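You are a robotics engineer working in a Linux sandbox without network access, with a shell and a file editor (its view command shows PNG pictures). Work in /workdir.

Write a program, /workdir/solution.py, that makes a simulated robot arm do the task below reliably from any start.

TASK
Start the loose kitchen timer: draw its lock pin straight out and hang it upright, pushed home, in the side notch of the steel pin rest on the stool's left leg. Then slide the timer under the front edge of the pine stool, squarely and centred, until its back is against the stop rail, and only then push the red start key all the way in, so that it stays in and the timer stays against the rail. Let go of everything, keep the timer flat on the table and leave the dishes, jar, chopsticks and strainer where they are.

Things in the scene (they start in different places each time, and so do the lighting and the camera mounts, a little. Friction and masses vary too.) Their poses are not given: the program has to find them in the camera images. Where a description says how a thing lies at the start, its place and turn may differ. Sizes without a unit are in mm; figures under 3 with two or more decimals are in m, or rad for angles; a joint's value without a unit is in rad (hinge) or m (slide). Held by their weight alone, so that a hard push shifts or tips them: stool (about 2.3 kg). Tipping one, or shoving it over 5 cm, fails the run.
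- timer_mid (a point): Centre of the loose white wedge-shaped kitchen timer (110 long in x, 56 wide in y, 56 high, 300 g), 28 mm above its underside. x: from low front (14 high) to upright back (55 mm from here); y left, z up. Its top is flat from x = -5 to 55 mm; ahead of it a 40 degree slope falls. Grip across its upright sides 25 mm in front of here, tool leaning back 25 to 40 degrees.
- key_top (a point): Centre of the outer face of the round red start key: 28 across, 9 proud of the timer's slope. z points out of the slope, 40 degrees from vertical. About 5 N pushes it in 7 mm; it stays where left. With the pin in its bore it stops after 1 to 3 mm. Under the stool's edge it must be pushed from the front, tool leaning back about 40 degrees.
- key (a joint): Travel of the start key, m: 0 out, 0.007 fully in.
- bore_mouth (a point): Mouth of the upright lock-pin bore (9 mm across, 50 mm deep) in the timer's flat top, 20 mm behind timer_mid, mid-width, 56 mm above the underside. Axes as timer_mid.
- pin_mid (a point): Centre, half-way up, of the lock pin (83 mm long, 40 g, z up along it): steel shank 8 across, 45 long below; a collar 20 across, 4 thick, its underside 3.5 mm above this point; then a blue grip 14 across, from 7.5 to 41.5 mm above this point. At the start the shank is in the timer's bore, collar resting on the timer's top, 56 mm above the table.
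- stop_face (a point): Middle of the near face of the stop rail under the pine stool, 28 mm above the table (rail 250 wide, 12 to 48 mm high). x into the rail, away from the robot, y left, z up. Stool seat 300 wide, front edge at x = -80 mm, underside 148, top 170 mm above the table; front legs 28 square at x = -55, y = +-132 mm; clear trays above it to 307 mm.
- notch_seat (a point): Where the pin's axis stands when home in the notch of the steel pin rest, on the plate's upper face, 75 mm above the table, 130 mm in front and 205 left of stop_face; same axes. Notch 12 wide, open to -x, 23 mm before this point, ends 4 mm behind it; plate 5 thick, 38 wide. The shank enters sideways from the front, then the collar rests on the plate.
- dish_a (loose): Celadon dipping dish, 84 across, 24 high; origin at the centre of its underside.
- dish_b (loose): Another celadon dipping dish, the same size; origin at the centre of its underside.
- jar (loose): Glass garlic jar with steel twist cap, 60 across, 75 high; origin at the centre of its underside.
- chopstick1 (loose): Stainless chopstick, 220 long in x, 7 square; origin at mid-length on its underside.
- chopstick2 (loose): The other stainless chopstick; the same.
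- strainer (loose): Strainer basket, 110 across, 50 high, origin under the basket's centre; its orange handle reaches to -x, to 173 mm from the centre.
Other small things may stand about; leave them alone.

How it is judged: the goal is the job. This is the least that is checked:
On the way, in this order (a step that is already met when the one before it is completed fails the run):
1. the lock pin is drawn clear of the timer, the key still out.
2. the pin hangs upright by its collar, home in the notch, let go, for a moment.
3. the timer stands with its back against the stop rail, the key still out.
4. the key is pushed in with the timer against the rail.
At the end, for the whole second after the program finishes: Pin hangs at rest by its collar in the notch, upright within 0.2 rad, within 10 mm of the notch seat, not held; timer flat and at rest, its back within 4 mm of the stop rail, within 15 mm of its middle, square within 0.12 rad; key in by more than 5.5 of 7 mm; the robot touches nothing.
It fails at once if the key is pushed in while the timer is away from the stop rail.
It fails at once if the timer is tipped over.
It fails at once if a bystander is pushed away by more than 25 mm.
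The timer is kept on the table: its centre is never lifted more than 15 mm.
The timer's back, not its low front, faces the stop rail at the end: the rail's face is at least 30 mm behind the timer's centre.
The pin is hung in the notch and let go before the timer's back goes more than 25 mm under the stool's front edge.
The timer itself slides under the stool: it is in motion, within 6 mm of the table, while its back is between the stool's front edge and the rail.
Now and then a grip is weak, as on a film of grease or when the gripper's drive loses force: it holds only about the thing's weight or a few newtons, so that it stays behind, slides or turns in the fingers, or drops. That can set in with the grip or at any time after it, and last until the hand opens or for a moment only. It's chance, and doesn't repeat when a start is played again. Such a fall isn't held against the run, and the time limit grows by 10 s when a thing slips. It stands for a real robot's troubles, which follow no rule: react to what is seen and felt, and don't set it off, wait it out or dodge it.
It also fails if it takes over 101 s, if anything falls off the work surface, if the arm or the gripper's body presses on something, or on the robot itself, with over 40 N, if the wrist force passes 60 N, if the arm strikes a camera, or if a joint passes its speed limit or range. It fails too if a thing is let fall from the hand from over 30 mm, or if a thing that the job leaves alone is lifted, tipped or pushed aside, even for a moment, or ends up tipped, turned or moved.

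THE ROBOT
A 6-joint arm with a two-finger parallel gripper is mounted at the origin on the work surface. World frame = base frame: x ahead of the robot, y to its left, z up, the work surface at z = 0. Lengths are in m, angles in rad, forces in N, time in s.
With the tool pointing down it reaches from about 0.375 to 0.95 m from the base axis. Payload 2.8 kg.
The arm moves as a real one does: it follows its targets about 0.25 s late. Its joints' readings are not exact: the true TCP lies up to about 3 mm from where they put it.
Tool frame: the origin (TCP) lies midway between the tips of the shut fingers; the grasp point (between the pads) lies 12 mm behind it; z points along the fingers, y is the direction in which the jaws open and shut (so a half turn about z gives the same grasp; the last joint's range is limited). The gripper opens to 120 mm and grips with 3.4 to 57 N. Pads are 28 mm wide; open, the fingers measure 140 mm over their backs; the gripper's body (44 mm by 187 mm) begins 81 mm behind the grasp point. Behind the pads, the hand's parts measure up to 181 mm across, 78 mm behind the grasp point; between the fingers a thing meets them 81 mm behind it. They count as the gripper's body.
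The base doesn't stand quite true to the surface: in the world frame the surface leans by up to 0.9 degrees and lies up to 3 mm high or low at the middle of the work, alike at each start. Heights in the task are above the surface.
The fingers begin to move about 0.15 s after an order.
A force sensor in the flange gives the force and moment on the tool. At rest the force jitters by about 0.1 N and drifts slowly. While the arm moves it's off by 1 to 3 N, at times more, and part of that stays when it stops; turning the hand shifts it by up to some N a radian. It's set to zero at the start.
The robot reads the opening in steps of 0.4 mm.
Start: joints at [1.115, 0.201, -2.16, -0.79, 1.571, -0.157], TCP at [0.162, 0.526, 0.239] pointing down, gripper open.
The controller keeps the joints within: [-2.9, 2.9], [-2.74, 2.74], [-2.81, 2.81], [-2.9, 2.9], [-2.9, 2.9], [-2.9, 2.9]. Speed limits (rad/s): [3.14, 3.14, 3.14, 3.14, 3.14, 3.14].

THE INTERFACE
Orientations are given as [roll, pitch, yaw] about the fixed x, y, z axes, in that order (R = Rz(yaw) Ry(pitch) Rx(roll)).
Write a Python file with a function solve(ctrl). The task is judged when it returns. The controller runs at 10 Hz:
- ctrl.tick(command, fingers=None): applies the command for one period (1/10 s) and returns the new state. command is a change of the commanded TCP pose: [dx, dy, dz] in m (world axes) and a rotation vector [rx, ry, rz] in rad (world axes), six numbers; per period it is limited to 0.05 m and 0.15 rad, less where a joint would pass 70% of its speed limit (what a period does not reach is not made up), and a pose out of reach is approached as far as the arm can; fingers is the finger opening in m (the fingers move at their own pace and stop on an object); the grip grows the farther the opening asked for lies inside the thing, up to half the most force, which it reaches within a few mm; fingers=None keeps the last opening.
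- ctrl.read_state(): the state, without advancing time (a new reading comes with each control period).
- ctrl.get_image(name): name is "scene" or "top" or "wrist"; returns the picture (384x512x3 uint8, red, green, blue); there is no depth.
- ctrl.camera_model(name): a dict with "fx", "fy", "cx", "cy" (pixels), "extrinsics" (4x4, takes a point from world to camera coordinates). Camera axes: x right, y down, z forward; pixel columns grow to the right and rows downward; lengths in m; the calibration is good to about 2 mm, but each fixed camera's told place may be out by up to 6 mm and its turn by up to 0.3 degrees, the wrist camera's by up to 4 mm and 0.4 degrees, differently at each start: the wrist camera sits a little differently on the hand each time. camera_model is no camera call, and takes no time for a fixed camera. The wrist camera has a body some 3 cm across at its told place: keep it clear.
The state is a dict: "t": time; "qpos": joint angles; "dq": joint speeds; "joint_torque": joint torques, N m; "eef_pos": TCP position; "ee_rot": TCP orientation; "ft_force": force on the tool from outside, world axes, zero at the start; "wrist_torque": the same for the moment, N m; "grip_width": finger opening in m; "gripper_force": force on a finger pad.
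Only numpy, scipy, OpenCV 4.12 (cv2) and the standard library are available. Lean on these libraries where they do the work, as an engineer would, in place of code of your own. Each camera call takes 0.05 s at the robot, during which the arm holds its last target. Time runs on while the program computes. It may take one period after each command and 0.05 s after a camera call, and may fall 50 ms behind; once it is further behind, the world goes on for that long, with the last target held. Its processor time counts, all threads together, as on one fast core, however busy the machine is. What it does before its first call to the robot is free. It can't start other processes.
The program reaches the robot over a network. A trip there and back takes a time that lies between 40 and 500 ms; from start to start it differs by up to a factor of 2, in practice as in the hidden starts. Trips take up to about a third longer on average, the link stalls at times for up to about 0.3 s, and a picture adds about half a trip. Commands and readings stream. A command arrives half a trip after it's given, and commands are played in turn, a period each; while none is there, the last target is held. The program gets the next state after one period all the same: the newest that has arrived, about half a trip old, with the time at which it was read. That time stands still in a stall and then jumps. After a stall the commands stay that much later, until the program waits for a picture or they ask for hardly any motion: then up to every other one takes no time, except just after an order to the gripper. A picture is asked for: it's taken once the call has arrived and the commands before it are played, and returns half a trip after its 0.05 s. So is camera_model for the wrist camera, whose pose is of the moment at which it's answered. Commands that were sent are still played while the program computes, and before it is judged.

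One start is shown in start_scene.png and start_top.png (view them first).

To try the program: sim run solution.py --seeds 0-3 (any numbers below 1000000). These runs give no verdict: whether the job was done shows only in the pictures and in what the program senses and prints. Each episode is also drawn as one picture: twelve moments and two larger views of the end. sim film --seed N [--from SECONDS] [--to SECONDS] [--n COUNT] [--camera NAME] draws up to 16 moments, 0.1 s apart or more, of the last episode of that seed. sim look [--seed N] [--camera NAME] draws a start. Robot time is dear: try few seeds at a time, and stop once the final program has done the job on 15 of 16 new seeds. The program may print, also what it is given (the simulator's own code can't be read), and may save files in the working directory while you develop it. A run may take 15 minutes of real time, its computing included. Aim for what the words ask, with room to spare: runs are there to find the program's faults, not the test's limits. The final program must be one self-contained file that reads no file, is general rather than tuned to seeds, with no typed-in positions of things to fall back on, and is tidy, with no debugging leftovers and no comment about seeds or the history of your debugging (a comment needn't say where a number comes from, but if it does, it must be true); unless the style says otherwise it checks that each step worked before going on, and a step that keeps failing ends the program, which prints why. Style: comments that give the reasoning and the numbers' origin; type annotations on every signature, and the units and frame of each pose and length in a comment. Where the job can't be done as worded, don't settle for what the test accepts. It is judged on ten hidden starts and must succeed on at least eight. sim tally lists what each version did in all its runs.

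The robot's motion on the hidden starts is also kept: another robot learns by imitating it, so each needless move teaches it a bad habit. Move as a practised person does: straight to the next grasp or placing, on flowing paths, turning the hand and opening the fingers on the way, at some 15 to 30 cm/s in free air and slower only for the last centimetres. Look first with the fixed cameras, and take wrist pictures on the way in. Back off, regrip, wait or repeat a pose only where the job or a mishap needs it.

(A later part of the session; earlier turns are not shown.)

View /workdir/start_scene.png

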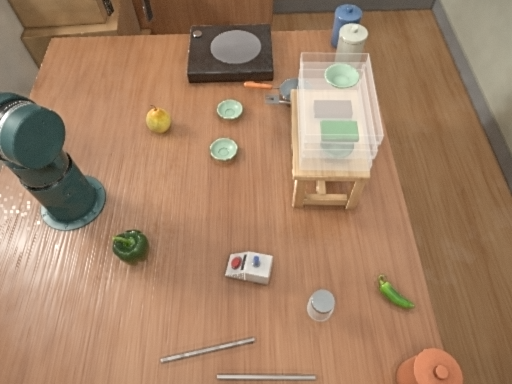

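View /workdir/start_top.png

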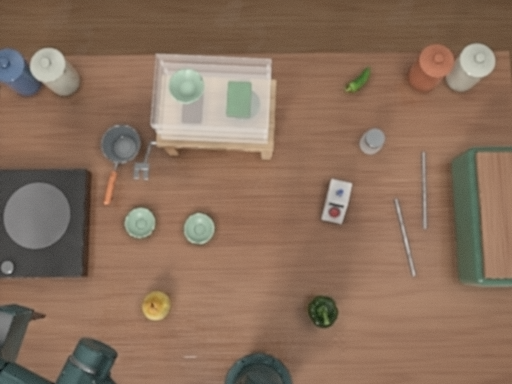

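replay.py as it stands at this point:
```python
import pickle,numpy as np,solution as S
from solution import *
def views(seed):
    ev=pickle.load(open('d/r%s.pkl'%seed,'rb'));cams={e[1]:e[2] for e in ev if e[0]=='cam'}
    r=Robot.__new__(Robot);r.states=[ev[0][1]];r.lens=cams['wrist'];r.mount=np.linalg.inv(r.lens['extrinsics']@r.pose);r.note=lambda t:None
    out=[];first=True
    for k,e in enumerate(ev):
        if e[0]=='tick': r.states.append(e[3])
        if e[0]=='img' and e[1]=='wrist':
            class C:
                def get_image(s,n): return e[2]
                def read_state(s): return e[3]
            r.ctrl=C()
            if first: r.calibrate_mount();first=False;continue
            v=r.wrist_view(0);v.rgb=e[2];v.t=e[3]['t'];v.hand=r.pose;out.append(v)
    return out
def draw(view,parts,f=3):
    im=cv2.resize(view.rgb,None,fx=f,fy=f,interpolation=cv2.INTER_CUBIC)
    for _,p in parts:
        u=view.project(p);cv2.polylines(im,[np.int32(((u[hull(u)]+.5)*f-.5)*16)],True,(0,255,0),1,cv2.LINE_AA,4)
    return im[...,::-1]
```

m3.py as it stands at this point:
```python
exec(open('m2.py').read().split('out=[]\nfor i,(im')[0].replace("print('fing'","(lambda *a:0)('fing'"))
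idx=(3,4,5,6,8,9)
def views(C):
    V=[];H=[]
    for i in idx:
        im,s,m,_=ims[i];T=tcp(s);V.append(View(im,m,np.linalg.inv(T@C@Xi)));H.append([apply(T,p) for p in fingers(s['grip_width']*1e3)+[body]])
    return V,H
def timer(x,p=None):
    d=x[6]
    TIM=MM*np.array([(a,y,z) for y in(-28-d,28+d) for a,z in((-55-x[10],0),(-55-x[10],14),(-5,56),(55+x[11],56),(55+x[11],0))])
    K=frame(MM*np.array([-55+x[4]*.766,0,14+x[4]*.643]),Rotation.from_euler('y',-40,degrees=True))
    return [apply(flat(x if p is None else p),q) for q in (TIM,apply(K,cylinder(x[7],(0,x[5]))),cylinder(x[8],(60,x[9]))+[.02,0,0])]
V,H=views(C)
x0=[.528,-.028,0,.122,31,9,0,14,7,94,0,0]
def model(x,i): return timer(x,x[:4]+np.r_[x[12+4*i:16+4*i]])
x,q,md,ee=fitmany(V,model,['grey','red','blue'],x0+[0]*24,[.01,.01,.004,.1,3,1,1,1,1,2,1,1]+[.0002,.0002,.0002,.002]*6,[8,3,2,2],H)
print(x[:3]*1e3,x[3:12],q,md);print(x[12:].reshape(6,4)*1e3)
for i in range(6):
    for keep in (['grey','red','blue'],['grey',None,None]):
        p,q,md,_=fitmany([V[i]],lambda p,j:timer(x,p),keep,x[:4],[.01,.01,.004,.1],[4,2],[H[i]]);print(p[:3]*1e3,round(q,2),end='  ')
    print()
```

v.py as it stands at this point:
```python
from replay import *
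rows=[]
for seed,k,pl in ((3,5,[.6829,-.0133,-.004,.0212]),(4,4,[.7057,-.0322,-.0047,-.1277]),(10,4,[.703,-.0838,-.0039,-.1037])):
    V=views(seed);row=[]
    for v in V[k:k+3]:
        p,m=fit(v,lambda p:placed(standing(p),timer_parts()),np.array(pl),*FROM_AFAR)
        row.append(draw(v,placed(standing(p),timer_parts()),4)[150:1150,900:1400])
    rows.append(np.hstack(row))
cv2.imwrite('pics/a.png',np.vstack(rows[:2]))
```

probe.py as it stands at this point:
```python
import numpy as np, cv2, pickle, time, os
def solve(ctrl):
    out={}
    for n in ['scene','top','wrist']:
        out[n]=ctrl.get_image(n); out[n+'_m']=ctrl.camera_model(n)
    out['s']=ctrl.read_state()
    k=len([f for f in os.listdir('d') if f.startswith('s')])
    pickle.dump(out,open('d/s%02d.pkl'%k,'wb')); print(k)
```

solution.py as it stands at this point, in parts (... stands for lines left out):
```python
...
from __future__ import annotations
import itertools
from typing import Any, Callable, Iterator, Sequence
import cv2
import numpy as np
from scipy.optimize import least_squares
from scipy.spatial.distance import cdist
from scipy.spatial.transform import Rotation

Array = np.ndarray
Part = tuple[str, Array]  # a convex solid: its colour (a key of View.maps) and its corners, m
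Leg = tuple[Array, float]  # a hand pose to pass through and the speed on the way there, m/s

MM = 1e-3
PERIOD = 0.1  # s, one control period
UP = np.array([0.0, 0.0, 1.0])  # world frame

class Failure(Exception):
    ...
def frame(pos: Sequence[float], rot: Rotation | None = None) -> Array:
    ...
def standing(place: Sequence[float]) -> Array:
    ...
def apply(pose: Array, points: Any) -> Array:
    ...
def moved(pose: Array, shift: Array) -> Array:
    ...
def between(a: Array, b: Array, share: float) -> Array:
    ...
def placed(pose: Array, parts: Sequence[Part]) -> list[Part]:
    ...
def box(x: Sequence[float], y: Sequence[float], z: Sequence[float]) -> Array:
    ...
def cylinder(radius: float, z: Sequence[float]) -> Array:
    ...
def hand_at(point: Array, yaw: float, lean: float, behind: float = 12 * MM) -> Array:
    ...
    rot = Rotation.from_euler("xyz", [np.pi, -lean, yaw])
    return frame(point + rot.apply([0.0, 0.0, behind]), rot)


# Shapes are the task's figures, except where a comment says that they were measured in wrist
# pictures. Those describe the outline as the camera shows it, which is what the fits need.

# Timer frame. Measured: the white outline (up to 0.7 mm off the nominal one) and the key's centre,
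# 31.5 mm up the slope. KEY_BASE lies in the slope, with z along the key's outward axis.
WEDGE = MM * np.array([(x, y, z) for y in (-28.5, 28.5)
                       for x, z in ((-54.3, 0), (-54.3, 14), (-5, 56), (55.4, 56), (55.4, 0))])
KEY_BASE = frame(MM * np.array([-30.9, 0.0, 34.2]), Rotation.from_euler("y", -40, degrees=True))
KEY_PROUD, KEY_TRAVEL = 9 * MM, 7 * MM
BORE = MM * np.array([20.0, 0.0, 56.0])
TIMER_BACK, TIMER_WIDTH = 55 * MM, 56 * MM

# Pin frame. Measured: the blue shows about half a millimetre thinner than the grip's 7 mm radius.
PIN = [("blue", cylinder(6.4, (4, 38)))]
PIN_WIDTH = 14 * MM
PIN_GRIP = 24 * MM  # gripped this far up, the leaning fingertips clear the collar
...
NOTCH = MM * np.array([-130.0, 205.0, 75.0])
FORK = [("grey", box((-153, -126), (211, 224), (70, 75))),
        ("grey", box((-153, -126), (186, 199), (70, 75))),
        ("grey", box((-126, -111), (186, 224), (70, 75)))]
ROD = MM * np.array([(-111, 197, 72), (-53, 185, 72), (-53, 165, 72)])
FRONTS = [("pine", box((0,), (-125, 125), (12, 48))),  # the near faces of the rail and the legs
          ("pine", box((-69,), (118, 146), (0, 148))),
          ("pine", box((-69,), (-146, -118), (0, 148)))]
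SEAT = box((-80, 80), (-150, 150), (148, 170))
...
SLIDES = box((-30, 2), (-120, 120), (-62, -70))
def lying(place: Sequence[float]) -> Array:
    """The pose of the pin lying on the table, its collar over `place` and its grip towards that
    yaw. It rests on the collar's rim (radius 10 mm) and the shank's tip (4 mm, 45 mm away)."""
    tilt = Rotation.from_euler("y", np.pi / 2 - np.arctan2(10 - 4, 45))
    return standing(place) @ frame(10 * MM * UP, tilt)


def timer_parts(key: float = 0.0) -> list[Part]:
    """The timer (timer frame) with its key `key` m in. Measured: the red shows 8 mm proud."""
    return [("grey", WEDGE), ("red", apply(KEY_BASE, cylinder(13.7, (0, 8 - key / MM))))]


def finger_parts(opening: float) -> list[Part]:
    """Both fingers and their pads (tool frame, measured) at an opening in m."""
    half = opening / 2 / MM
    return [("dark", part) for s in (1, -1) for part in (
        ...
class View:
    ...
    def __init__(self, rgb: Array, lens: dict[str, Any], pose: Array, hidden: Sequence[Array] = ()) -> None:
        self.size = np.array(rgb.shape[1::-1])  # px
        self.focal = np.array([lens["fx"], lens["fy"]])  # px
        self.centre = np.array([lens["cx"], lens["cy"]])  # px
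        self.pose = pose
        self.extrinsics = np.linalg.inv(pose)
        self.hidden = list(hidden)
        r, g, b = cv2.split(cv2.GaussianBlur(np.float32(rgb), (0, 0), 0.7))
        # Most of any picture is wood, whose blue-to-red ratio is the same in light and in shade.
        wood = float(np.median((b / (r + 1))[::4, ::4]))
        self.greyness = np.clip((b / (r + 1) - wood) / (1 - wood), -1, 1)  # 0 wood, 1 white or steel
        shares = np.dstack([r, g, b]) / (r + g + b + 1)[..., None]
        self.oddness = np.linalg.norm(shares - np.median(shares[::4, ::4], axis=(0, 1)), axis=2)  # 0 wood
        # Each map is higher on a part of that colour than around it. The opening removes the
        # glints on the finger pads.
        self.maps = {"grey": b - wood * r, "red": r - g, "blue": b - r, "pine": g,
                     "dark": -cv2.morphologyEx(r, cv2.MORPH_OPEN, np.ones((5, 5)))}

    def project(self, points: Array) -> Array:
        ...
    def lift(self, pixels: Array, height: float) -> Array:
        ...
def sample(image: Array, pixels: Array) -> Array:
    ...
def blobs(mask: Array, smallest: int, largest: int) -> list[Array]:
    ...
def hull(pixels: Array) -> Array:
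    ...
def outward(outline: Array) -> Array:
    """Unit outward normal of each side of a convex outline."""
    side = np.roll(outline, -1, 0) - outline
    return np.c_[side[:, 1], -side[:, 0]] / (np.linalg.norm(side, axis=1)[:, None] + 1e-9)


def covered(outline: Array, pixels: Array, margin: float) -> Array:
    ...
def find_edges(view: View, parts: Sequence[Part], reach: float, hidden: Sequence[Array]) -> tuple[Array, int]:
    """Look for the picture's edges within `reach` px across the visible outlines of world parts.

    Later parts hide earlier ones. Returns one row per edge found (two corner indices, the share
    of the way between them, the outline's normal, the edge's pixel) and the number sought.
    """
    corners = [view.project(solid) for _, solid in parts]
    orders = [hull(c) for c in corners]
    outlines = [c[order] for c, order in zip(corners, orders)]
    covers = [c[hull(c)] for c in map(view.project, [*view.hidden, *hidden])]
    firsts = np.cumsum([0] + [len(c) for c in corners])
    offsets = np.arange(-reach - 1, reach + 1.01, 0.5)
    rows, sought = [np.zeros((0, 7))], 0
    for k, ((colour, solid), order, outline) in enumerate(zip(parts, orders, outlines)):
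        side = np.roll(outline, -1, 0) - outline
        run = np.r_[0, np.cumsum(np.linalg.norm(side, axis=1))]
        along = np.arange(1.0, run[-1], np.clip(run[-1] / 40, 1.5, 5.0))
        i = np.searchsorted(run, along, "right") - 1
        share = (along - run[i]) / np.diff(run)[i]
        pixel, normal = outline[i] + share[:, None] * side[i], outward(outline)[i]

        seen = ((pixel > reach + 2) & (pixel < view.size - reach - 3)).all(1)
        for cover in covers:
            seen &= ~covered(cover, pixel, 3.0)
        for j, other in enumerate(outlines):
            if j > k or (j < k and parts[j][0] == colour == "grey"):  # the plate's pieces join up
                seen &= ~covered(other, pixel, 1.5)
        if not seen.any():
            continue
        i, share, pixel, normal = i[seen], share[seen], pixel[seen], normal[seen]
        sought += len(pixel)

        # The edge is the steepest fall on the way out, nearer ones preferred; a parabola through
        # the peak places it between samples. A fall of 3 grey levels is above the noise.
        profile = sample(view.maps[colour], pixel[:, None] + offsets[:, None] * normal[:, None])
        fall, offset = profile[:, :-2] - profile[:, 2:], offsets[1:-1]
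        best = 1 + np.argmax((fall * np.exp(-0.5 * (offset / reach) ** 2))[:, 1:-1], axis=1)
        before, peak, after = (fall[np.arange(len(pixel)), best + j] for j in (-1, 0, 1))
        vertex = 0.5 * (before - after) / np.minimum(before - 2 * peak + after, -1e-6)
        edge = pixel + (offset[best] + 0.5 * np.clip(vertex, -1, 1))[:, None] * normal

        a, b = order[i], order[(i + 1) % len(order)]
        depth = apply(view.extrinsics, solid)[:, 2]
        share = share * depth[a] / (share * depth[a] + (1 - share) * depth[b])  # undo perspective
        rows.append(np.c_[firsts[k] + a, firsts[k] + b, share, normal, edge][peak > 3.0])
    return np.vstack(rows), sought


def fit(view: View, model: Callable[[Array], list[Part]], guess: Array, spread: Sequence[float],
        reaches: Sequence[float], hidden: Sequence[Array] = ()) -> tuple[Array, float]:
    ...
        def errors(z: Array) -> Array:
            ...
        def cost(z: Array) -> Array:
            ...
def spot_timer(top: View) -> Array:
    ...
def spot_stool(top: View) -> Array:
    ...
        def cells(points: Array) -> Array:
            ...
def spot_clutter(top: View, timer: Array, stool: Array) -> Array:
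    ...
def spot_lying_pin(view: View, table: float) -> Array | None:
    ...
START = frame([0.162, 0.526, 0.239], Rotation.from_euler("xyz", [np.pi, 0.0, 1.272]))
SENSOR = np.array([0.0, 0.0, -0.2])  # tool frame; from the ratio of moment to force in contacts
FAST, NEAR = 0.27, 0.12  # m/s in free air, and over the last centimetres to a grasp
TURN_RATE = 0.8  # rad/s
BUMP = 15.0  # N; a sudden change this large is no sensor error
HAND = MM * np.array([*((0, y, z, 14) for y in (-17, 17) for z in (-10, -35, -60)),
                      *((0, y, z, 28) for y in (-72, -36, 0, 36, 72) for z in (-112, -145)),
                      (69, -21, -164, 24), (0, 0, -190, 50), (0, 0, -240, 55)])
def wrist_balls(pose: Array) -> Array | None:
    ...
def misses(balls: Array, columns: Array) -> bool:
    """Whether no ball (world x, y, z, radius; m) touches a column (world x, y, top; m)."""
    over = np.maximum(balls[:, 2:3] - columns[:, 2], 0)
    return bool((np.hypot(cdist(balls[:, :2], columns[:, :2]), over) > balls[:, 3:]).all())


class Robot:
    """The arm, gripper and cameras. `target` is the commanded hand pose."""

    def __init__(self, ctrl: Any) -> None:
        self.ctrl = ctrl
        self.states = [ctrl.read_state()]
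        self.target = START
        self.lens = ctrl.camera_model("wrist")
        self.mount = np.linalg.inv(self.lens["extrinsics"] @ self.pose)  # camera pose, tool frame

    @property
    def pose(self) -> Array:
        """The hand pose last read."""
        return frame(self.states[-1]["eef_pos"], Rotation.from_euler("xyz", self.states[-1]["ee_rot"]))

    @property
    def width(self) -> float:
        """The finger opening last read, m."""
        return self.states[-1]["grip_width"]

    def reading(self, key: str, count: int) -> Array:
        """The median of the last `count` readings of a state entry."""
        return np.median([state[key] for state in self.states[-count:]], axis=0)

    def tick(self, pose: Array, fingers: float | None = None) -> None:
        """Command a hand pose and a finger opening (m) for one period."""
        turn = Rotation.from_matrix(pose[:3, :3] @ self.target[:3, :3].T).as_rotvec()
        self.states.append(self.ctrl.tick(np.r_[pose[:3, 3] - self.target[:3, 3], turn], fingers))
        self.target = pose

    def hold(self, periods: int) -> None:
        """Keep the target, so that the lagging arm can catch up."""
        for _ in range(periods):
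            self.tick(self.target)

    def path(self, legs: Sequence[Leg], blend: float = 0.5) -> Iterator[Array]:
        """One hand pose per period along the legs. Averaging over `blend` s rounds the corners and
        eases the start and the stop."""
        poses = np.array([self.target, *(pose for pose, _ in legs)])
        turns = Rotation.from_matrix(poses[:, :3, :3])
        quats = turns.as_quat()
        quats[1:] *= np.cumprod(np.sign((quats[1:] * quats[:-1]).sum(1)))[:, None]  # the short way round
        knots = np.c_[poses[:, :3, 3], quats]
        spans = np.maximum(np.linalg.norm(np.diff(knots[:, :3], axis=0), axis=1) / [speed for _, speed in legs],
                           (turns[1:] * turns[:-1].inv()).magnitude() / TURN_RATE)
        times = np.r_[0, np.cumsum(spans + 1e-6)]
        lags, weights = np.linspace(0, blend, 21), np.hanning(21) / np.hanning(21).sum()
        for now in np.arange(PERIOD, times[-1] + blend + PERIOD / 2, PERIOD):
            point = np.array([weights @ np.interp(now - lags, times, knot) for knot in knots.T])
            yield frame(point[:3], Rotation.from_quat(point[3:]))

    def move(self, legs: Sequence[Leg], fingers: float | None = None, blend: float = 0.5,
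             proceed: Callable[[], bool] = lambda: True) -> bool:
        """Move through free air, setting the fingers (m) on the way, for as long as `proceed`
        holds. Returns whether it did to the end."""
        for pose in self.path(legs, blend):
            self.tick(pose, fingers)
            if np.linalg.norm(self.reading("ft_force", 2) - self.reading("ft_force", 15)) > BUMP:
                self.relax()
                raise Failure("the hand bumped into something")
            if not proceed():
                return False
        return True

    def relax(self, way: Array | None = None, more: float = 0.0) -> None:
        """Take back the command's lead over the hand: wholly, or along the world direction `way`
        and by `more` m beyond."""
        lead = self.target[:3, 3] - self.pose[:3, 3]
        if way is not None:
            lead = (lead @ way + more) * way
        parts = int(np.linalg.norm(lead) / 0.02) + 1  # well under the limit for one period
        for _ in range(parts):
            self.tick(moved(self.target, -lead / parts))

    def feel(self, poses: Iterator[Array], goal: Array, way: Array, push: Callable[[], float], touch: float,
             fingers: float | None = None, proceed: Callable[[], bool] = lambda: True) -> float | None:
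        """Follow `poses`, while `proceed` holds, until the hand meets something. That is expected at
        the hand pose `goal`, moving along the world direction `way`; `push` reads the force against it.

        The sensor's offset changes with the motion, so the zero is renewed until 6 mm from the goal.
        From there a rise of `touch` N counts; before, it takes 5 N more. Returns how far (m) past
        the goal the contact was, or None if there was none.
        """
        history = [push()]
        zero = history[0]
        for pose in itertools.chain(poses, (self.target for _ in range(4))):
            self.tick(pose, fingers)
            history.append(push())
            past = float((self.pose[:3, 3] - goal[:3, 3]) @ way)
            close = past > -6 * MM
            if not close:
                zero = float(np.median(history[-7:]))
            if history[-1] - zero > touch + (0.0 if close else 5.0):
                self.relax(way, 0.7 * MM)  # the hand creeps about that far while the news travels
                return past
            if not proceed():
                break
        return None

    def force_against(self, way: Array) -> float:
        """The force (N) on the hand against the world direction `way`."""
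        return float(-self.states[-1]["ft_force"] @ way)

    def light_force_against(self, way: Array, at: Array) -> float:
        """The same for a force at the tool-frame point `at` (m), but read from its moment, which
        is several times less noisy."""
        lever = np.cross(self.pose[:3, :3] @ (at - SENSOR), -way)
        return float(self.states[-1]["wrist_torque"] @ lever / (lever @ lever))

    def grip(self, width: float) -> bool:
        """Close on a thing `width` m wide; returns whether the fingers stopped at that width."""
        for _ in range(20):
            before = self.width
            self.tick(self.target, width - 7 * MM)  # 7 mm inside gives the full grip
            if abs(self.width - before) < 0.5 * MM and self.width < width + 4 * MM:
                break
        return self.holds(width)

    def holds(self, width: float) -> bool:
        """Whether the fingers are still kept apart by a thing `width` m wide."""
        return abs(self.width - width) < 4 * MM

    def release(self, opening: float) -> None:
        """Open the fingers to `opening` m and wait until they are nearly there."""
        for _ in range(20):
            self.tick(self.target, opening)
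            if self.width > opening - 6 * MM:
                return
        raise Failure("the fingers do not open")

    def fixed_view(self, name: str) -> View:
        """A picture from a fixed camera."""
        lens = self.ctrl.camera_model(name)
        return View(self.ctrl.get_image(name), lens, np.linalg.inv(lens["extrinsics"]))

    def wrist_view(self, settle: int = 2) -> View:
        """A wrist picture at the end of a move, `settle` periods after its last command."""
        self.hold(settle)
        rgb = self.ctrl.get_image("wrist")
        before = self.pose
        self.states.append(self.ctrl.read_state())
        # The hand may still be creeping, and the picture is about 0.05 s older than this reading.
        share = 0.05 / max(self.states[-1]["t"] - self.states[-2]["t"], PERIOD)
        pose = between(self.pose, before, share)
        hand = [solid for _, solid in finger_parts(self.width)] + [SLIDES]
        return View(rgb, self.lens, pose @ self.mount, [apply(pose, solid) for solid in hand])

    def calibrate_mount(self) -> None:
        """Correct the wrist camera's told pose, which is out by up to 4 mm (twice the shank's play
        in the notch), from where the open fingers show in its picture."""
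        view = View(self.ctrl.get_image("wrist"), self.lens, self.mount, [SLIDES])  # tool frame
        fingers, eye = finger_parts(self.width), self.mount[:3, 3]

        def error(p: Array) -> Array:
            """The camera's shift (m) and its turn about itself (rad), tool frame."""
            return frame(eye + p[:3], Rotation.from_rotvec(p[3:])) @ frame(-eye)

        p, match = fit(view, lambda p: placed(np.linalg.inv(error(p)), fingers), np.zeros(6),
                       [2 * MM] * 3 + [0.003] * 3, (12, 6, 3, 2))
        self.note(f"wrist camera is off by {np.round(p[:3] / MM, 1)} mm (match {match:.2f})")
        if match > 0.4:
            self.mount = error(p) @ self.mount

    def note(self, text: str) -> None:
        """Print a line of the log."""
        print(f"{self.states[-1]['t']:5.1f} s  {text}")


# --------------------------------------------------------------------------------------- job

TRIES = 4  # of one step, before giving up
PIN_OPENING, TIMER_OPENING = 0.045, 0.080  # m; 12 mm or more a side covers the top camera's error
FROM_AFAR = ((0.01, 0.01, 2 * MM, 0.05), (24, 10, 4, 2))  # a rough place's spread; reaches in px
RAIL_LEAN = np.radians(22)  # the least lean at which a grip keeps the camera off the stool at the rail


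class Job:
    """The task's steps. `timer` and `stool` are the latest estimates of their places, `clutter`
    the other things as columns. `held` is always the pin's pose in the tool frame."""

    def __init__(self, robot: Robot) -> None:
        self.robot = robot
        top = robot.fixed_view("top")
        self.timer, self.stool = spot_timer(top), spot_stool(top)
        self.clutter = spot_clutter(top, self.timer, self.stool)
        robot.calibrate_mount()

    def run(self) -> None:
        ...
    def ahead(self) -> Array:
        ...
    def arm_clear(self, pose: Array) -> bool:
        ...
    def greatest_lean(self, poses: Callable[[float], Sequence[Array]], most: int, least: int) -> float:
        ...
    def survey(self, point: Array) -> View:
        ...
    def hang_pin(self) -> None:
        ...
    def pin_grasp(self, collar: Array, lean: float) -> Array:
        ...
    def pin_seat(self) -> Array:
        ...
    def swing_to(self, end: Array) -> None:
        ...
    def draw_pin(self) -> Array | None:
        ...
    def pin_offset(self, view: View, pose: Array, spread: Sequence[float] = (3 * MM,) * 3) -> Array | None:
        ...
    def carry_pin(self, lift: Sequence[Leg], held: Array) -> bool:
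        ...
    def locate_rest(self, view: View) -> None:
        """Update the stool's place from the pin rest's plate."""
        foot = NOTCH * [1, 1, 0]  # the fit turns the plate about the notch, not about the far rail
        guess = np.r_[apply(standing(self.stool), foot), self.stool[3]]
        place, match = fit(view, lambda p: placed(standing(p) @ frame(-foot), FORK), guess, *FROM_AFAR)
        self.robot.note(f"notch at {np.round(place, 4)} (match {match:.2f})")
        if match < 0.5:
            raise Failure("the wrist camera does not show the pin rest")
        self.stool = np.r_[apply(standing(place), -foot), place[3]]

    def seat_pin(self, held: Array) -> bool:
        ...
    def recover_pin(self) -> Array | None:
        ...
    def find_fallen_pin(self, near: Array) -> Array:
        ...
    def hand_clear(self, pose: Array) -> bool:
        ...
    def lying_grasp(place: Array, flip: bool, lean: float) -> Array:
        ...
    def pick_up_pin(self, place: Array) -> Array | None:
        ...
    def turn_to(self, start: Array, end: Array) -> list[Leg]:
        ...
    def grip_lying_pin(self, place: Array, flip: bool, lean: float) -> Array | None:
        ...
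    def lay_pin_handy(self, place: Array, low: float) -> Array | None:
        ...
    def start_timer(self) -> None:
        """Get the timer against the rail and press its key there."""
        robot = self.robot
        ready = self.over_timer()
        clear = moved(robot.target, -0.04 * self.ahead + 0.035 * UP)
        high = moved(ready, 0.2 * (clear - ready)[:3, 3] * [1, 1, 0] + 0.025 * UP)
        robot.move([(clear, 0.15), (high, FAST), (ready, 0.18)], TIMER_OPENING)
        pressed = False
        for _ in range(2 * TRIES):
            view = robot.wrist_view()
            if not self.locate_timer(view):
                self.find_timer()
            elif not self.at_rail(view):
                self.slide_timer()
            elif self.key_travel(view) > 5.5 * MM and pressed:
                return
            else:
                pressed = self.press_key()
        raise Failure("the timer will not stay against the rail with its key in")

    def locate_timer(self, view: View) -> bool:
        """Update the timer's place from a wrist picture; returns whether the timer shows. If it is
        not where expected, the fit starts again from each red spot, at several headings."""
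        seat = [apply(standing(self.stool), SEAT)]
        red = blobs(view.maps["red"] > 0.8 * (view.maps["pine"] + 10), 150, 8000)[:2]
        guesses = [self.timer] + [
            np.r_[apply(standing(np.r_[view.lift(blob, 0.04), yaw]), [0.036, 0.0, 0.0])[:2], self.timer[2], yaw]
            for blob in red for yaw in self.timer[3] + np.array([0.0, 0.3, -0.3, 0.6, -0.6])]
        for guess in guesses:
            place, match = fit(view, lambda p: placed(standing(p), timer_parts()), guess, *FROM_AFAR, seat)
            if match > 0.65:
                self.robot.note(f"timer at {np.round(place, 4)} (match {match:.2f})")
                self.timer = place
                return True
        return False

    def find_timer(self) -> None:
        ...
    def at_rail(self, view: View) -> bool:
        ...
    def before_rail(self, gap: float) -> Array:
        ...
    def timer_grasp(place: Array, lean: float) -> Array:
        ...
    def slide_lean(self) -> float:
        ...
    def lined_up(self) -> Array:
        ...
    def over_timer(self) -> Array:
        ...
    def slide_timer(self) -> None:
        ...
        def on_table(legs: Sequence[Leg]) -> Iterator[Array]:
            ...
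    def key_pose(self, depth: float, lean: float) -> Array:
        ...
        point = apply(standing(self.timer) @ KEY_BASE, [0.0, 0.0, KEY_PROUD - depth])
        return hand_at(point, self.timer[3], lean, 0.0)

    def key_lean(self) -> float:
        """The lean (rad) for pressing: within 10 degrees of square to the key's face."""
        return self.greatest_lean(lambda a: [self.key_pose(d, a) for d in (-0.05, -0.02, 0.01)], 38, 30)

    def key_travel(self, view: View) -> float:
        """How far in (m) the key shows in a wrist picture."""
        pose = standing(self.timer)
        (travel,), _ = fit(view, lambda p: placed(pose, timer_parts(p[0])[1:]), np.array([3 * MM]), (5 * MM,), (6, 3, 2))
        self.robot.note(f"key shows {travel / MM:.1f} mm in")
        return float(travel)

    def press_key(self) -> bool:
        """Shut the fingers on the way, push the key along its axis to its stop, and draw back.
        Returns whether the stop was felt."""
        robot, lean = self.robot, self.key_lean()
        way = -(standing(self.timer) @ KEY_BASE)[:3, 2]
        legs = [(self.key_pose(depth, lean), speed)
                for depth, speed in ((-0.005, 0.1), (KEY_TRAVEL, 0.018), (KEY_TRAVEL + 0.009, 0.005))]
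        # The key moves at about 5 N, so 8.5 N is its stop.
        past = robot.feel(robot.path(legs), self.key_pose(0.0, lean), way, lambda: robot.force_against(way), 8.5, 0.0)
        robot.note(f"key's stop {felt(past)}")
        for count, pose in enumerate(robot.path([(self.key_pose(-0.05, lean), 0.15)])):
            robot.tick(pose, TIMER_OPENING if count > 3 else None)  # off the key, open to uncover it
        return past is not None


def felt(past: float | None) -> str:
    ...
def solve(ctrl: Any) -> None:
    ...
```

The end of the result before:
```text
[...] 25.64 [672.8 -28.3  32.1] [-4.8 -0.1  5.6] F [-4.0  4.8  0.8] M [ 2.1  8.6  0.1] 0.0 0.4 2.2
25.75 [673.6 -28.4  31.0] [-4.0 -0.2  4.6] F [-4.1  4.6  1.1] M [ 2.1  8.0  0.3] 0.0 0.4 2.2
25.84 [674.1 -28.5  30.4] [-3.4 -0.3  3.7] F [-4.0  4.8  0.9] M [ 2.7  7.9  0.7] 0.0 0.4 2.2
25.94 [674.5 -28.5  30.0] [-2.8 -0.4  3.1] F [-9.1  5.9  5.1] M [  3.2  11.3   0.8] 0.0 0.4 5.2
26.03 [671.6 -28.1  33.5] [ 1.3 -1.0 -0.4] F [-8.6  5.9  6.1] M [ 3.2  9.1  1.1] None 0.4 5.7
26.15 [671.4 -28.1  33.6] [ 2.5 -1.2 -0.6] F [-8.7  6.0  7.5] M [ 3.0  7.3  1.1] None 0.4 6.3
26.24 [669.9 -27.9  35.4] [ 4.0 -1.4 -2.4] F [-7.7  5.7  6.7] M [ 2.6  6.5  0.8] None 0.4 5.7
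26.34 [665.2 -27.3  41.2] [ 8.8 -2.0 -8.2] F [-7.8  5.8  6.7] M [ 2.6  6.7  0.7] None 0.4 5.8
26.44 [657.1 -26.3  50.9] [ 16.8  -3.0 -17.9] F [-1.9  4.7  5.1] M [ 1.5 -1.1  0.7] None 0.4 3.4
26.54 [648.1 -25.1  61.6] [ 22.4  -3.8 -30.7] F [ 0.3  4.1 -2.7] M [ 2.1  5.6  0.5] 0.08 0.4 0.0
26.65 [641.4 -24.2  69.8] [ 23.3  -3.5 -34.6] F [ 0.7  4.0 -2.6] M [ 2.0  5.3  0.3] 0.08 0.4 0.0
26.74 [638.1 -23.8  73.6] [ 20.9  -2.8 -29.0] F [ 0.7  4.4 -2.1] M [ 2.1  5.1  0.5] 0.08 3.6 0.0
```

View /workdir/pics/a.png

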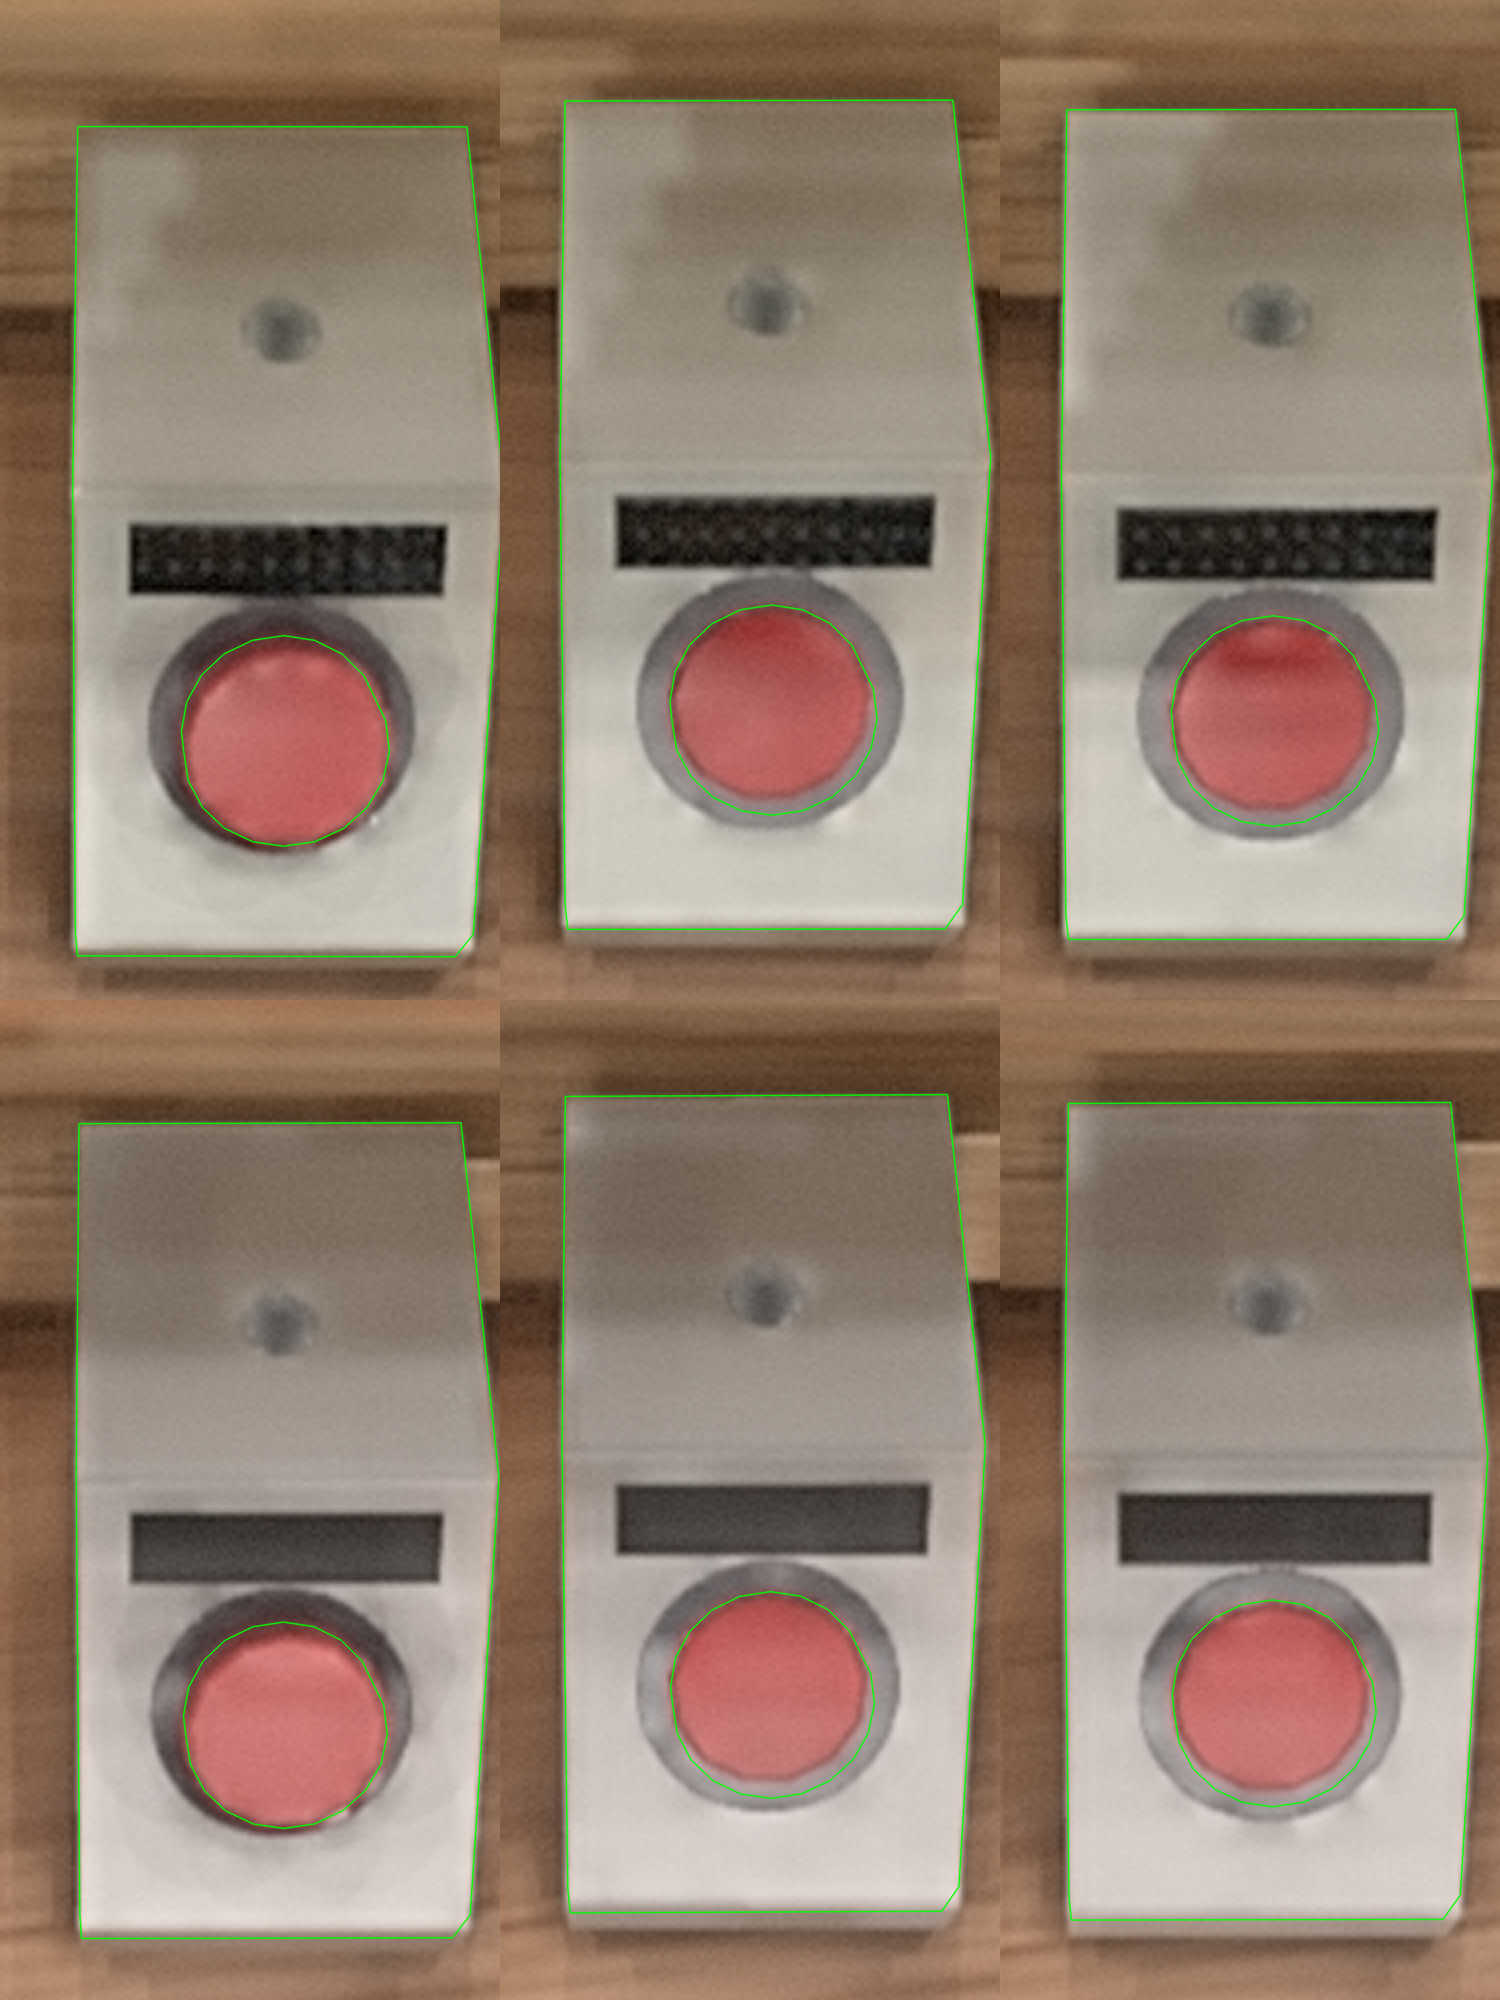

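```bash
cd /workdir; cat > m4.py <<'E'
exec(open('m3.py').read().split('def timer(x,p=None)')[0])
def timer(x,p=None):
    d=x[6]
    TIM=MM*np.array([(a,y,z) for y in(-28-d,28+d) for a,z in((-55,0),(-55,14),(-5,56),(55+x[8],56),(55+x[8],0))])
    K=frame(MM*np.array([-55+x[4]*.766,0,14+x[4]*.643]),Rotation.from_euler('y',-40,degrees=True))
    return [apply(flat(x if p is None else p),q) for q in (TIM,apply(K,box((x[9],x[10]),(-x[11],x[11]),(0.3,))),apply(K,cylinder(x[12],(x[13],))),apply(K,cylinder(x[7],(0,x[5]))),cylinder(6.2,(60,94))+[.02,0,0])]
V,H=views(C)
for v in V: v.maps['shade']=-v.maps['light']
front=apply(flat([.5289,-.028,-.0017,.122]),box((-55,),(-28,28),(0,14)))
H=[h+[front] for h in H]
x0=[.5289,-.028,-.0017,.122,31.5,9,0.3,13.7,.3,19,28,21,18,.5]
def model(x,i): return timer(x,x[:4]+np.r_[x[14+4*i:18+4*i]])
x,q,md,ee=fitmany(V,model,['grey','shade','shade','red','blue'],x0+[0]*24,[.01,.01,.004,.1,3,1,1,1,1,2,2,2,2,.5]+[.0003,.0003,.0003,.002]*6,[6,3,2,2],H)
print(x[:3]*1e3,x[3:14],q,md);print(x[14:].reshape(6,4)*1e3)
cv2.imwrite('pics/a.png',np.hstack([draw(V[i],model(x,i),ee[i][0],4)[400:1450,800:1500] for i in (2,4)]))
E
python3 m4.py
```

View /workdir/pics/a.png

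```text
[529.12 -28.01  -2.2 ] [ 0.12 31.51  8.36  0.6  13.64  0.59 19.05 29.18 21.23 18.51  0.14] 0.9821882951653944 0.21018260637676683
[[-0.17  0.19 -0.29 -0.03]
 [-0.61 -0.04 -0.16  0.3 ]
 [ 0.04 -0.41  0.12 -0.24]
 [ 0.    0.1   0.04  0.27]
 [ 0.07  0.04 -0.01 -0.39]
 [ 0.67  0.13  0.31  0.09]]
```

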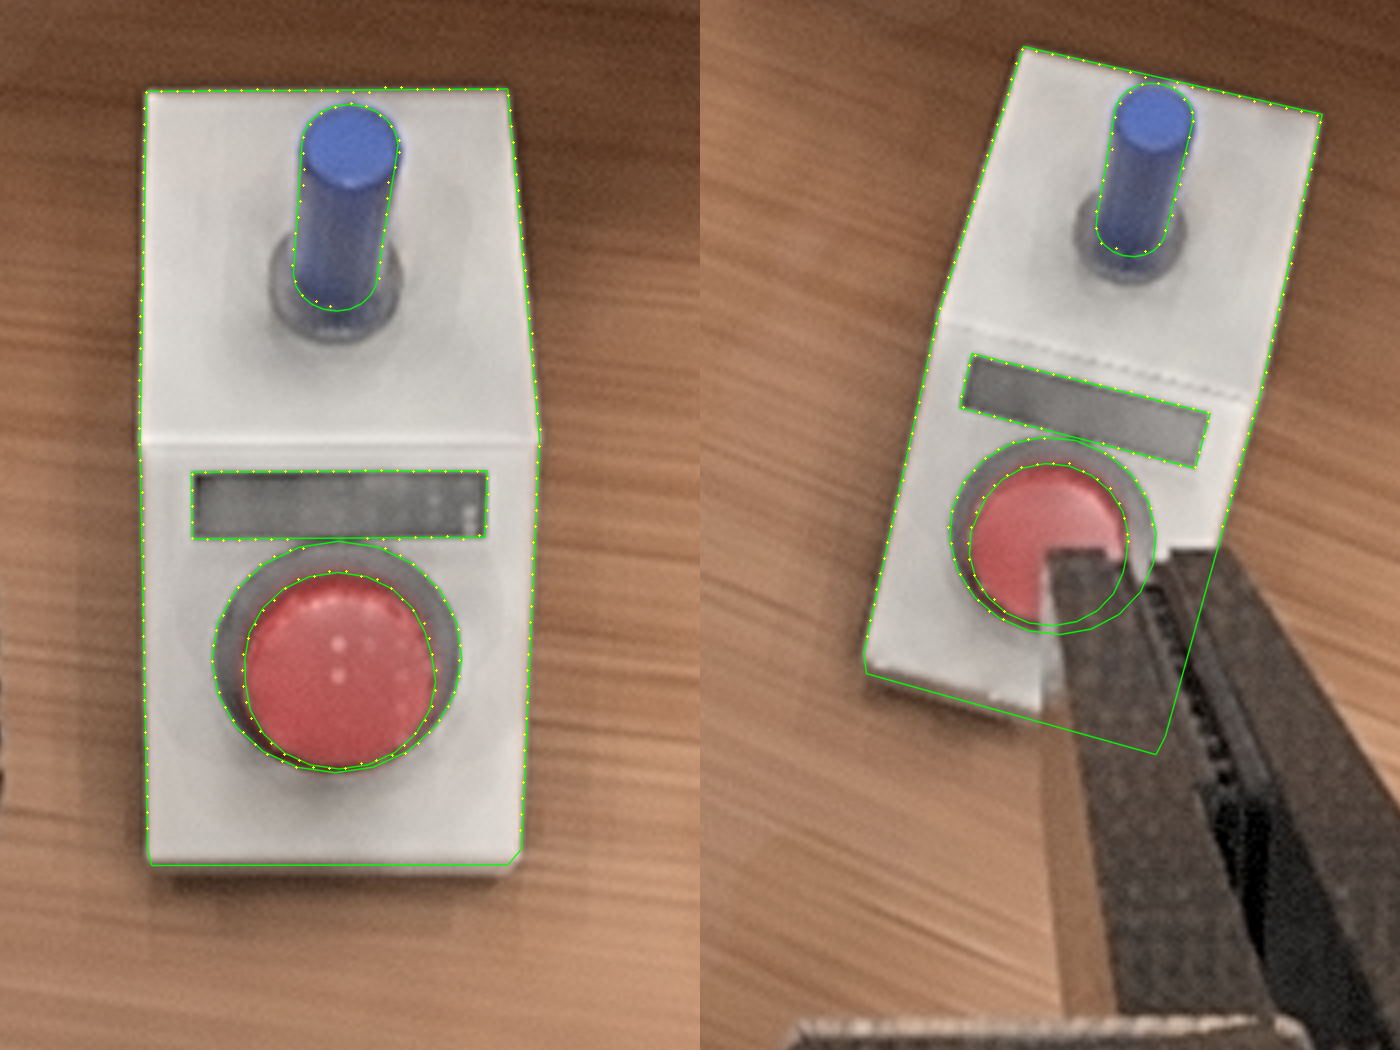

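```bash
cd /workdir; python3 - <<'E'
s=open('solution.py').read()
def rep(a,b):
    global s
    assert s.count(a)==1,(a,s.count(a)); s=s.replace(a,b)
i=s.index('# Timer frame. Measured');j=s.index('KEY_PROUD, KEY_TRAVEL')
s=s[:i]+'''# Timer frame. Measured: the white shows 0.5 mm beyond the sides and the back, the key's centre is
# 31.5 mm up the slope, and the display and the key's bezel. KEY_BASE lies in the slope, with z along
# the key's outward axis. The low front shows white or brown as the light falls, so it is masked.
WEDGE = MM * np.array([(x, y, z) for y in (-28.5, 28.5)
                       for x, z in ((-55, 0), (-55, 14), (-5, 56), (55.5, 56), (55.5, 0))])
KEY_BASE = frame(MM * np.array([-30.9, 0.0, 34.2]), Rotation.from_euler("y", -40, degrees=True))
MARKINGS = [("shade", apply(KEY_BASE, box((19, 29.2), (-21.2, 21.2), (0.3,)))),
            ("shade", apply(KEY_BASE, cylinder(18.5, (0.2,)))),
            ("mask", box((-57, -53), (-30, 30), (0, 15)))]
'''+s[j:]
rep('''def timer_parts(key: float = 0.0) -> list[Part]:
    """The timer (timer frame) with its key `key` m in. Measured: the red shows 8 mm proud."""
    return [("grey", WEDGE), ("red", apply(KEY_BASE, cylinder(13.7, (0, 8 - key / MM))))]
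''','''def timer_parts(key: float = 0.0, markings: Sequence[Part] = ()) -> list[Part]:
    """The timer (timer frame) with its key `key` m in. Measured: the red shows 8.4 mm proud."""
    return [("grey", WEDGE), *markings, ("red", apply(KEY_BASE, cylinder(13.6, (0, max(8.4 - key / MM, 0.1)))))]
''')
rep('"pine": g,\n','"pine": g, "shade": -g,\n')
rep('''        side = np.roll(outline, -1, 0) - outline
        run =''','''        if colour == "mask":
            continue
        side = np.roll(outline, -1, 0) - outline
        run =''')
rep('its colour (a key of View.maps) and','its colour (a key of View.maps, or "mask") and')
rep('''            place, match = fit(view, lambda p: placed(standing(p), timer_parts()), guess, *FROM_AFAR, seat)
            if match > 0.65:
                self.robot.note(f"timer at {np.round(place, 4)} (match {match:.2f})")
                self.timer = place
                return True
''','''            rough, _ = fit(view, lambda p: placed(standing(p), timer_parts()), guess, ROUGH, (24, 10), seat)
            p, match = fit(view, lambda p: placed(standing(p), timer_parts(p[4], MARKINGS)),
                           np.r_[rough[:2], guess[2], rough[3], KEY_TRAVEL / 2], (*ROUGH, 5 * MM), (6, 3, 2), seat)
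            if match > 0.65:
                self.timer, self.key = p[:4], p[4]
                self.robot.note(f"timer at {np.round(self.timer, 4)}, key {self.key / MM:.1f} mm in (match {match:.2f})")
                return True
''')
rep('''"""Update the timer's place from a wrist picture; returns whether the timer shows. If it is
        not where expected, the fit starts again from each red spot, at several headings."""''','''"""Update the timer's place and its key's travel from a wrist picture; returns whether the
        timer shows. If it is not where expected, the fit starts again from each red spot."""''')
rep("FROM_AFAR = ((0.01, 0.01, 2 * MM, 0.05), (24, 10, 4, 2))  # a rough place's spread; reaches in px","ROUGH = (0.01, 0.01, 2 * MM, 0.05)  # the spread of a place that only the top camera has seen")
rep('guess, *FROM_AFAR)','guess, ROUGH, (24, 10, 4, 2))')
i=s.index('    def key_travel');j=s.index('    def press_key');s=s[:i]+s[j:]
rep('self.key_travel(view) > 5.5 * MM and pressed','pressed and self.key > 5.5 * MM')
rep('''        self.clutter = spot''','''        self.key = 0.0
        self.clutter = spot''')
rep('''places, `clutter`
    the other things as columns. `held`''','''places, `key`
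    that of the key's travel (m), `clutter` the other things as columns.
    `held`''')
open('solution.py','w').write(s)
E
cat > v.py <<'E'
from replay import *
import time
np.set_printoptions(precision=4,suppress=True,linewidth=200)
for seed in (0,1,2,3,4,10,11):
    d=pickle.load(open('d/s%02d.pkl'%seed,'rb'));top=View(d['top'],d['top_m'],np.linalg.inv(d['top_m']['extrinsics']))
    j=Job.__new__(Job);j.timer=spot_timer(top);j.stool=spot_stool(top)
    class R: note=staticmethod(lambda t:print('    ',t))
    j.robot=R;print(seed);n=0
    for v in views(seed):
        loc=apply(np.linalg.inv(standing(j.stool)),v.hand[:3,3]);t=time.process_time()
        if loc[1]>.15:
            if loc[0]<-.15: j.locate_rest(v)
            continue
        if loc[0]>-.14 and abs(loc[1])<.02 and v.hand[2,3]>.05 and v.t>20:
            n+=1
            if n>3: break
            if n==1: j.timer=j.before_rail(0)
            j.locate_timer(v);j.at_rail(v)
        elif v.hand[2,3]>.05: j.locate_timer(v)
    print(time.process_time()-t)
E
python3 v.py
```

```text
0
     timer at [ 0.5283 -0.0287 -0.0017  0.1261], key 0.5 mm in (match 0.98)
     notch at [ 0.6157  0.2256 -0.0016 -0.1477] (match 0.96)
     timer at [ 0.5285 -0.0291 -0.0017  0.1216], key 0.2 mm in (match 0.99)
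     timer at [ 0.6635  0.0157 -0.0037 -0.1366], key -0.0 mm in (match 0.98)
     timer's back -0.2 mm from the rail, -4.1 mm off centre, 0.020 rad off square (match 0.79)
     timer at [ 0.6638  0.0157 -0.0037 -0.1424], key 6.5 mm in (match 0.98)
     timer's back -0.3 mm from the rail, -3.9 mm off centre, 0.014 rad off square (match 0.71)
0.03819716299999998
1
     timer at [ 0.5801 -0.2171 -0.0015  0.3297], key 0.4 mm in (match 0.97)
     notch at [ 0.5752  0.2926 -0.0023  0.0049] (match 0.85)
     timer at [ 0.581  -0.218  -0.0018  0.3219], key 0.3 mm in (match 0.98)
     timer at [ 0.6528  0.0881 -0.0038  0.0082], key 0.0 mm in (match 0.97)
     timer's back -0.1 mm from the rail, 2.5 mm off centre, 0.002 rad off square (match 0.66)
     timer at [ 0.6552  0.0881 -0.0037  0.0053], key 7.5 mm in (match 0.98)
     timer's back -0.3 mm from the rail, 2.7 mm off centre, -0.000 rad off square (match 0.66)
0.042285716999999945
2
     timer at [ 0.5813 -0.082  -0.0026 -0.2059], key 0.4 mm in (match 0.97)
     notch at [ 0.6131  0.1396 -0.0012 -0.1264] (match 0.98)
     timer at [ 0.5817 -0.0829 -0.003  -0.2084], key -0.1 mm in (match 0.99)
     timer at [ 0.6639 -0.0726 -0.0041 -0.1278], key 0.4 mm in (match 0.97)
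     timer's back 0.1 mm from the rail, -1.3 mm off centre, 0.002 rad off square (match 0.76)
     timer at [ 0.6665 -0.0729 -0.0035 -0.1295], key 7.1 mm in (match 1.00)
     timer's back -0.1 mm from the rail, -1.2 mm off centre, 0.002 rad off square (match 0.86)
0.04100193600000002
3
     timer at [ 0.5468 -0.1672 -0.0021 -0.189 ], key 0.2 mm in (match 0.97)
     timer at [ 0.5466 -0.1672 -0.0022 -0.1883], key 0.2 mm in (match 0.97)
     notch at [ 0.6017  0.1911 -0.0017  0.0222] (match 0.99)
     timer at [ 0.5473 -0.1688 -0.0022 -0.1928], key 0.0 mm in (match 0.98)
     timer at [ 0.6829 -0.0133 -0.0042  0.0208], key -0.2 mm in (match 0.99)
     timer's back 0.5 mm from the rail, 1.1 mm off centre, -0.002 rad off square (match 0.64)
     timer at [ 0.6856 -0.013  -0.0042  0.0236], key 7.0 mm in (match 1.00)
     timer's back 0.0 mm from the rail, 1.1 mm off centre, -0.001 rad off square (match 0.65)
     timer at [ 0.6875 -0.0129 -0.0041  0.0247], key 6.9 mm in (match 1.00)
     timer's back 0.1 mm from the rail, 0.9 mm off centre, 0.001 rad off square (match 0.69)
0.0010638200000001596
4
     timer at [ 0.5353 -0.1791 -0.0023 -0.2439], key 0.2 mm in (match 0.98)
     notch at [ 0.6558  0.1822 -0.0035 -0.1295] (match 0.99)
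     timer at [ 0.5355 -0.1801 -0.0022 -0.2472], key 0.0 mm in (match 0.98)
     timer at [ 0.7058 -0.0323 -0.0047 -0.128 ], key -0.1 mm in (match 0.98)
     timer's back -0.2 mm from the rail, 3.2 mm off centre, -0.001 rad off square (match 0.58)
     timer at [ 0.7085 -0.0323 -0.0046 -0.1262], key 6.9 mm in (match 0.97)
     timer's back -0.8 mm from the rail, 2.7 mm off centre, -0.001 rad off square (match 0.54)
     timer at [ 0.711  -0.0326 -0.0047 -0.1271], key 7.0 mm in (match 0.96)
     timer's back -0.8 mm from the rail, 2.7 mm off centre, -0.003 rad off square (match 0.57)
0.0012002110000000066
10
     timer at [ 0.5527 -0.1523 -0.0019  0.4584], key 0.3 mm in (match 0.96)
     notch at [ 0.6487  0.1288 -0.0015 -0.1084] (match 1.00)
     timer at [ 0.553  -0.153  -0.0024  0.4529], key -0.1 mm in (match 0.98)
     timer at [ 0.7029 -0.0838 -0.0039 -0.1038], key 0.0 mm in (match 0.99)
     timer's back 0.5 mm from the rail, 0.3 mm off centre, 0.005 rad off square (match 0.71)
     timer at [ 0.706  -0.0838 -0.0036 -0.1048], key 6.7 mm in (match 0.99)
     timer's back -0.2 mm from the rail, 0.0 mm off centre, -0.000 rad off square (match 0.58)
     timer at [ 0.7088 -0.0842 -0.0036 -0.1047], key 6.8 mm in (match 0.99)
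     timer's back -0.3 mm from the rail, 0.3 mm off centre, 0.001 rad off square (match 0.68)
0.0008463400000002785
11
     timer at [ 0.4661 -0.0712 -0.0021 -0.4462], key 0.3 mm in (match 0.98)
     notch at [ 0.6434  0.2704 -0.0024 -0.1461] (match 0.99)
     timer at [ 0.4673 -0.0734 -0.0019 -0.4517], key 0.1 mm in (match 0.98)
     timer at [ 0.6903  0.0563 -0.0031 -0.1473], key 0.1 mm in (match 0.99)
     timer's back -0.3 mm from the rail, -0.4 mm off centre, 0.000 rad off square (match 0.86)
     timer at [ 0.6916  0.0554 -0.0047 -0.1492], key 6.9 mm in (match 0.99)
     timer's back -1.1 mm from the rail, -1.0 mm off centre, -0.003 rad off square (match 0.84)
0.04160734599999971
```

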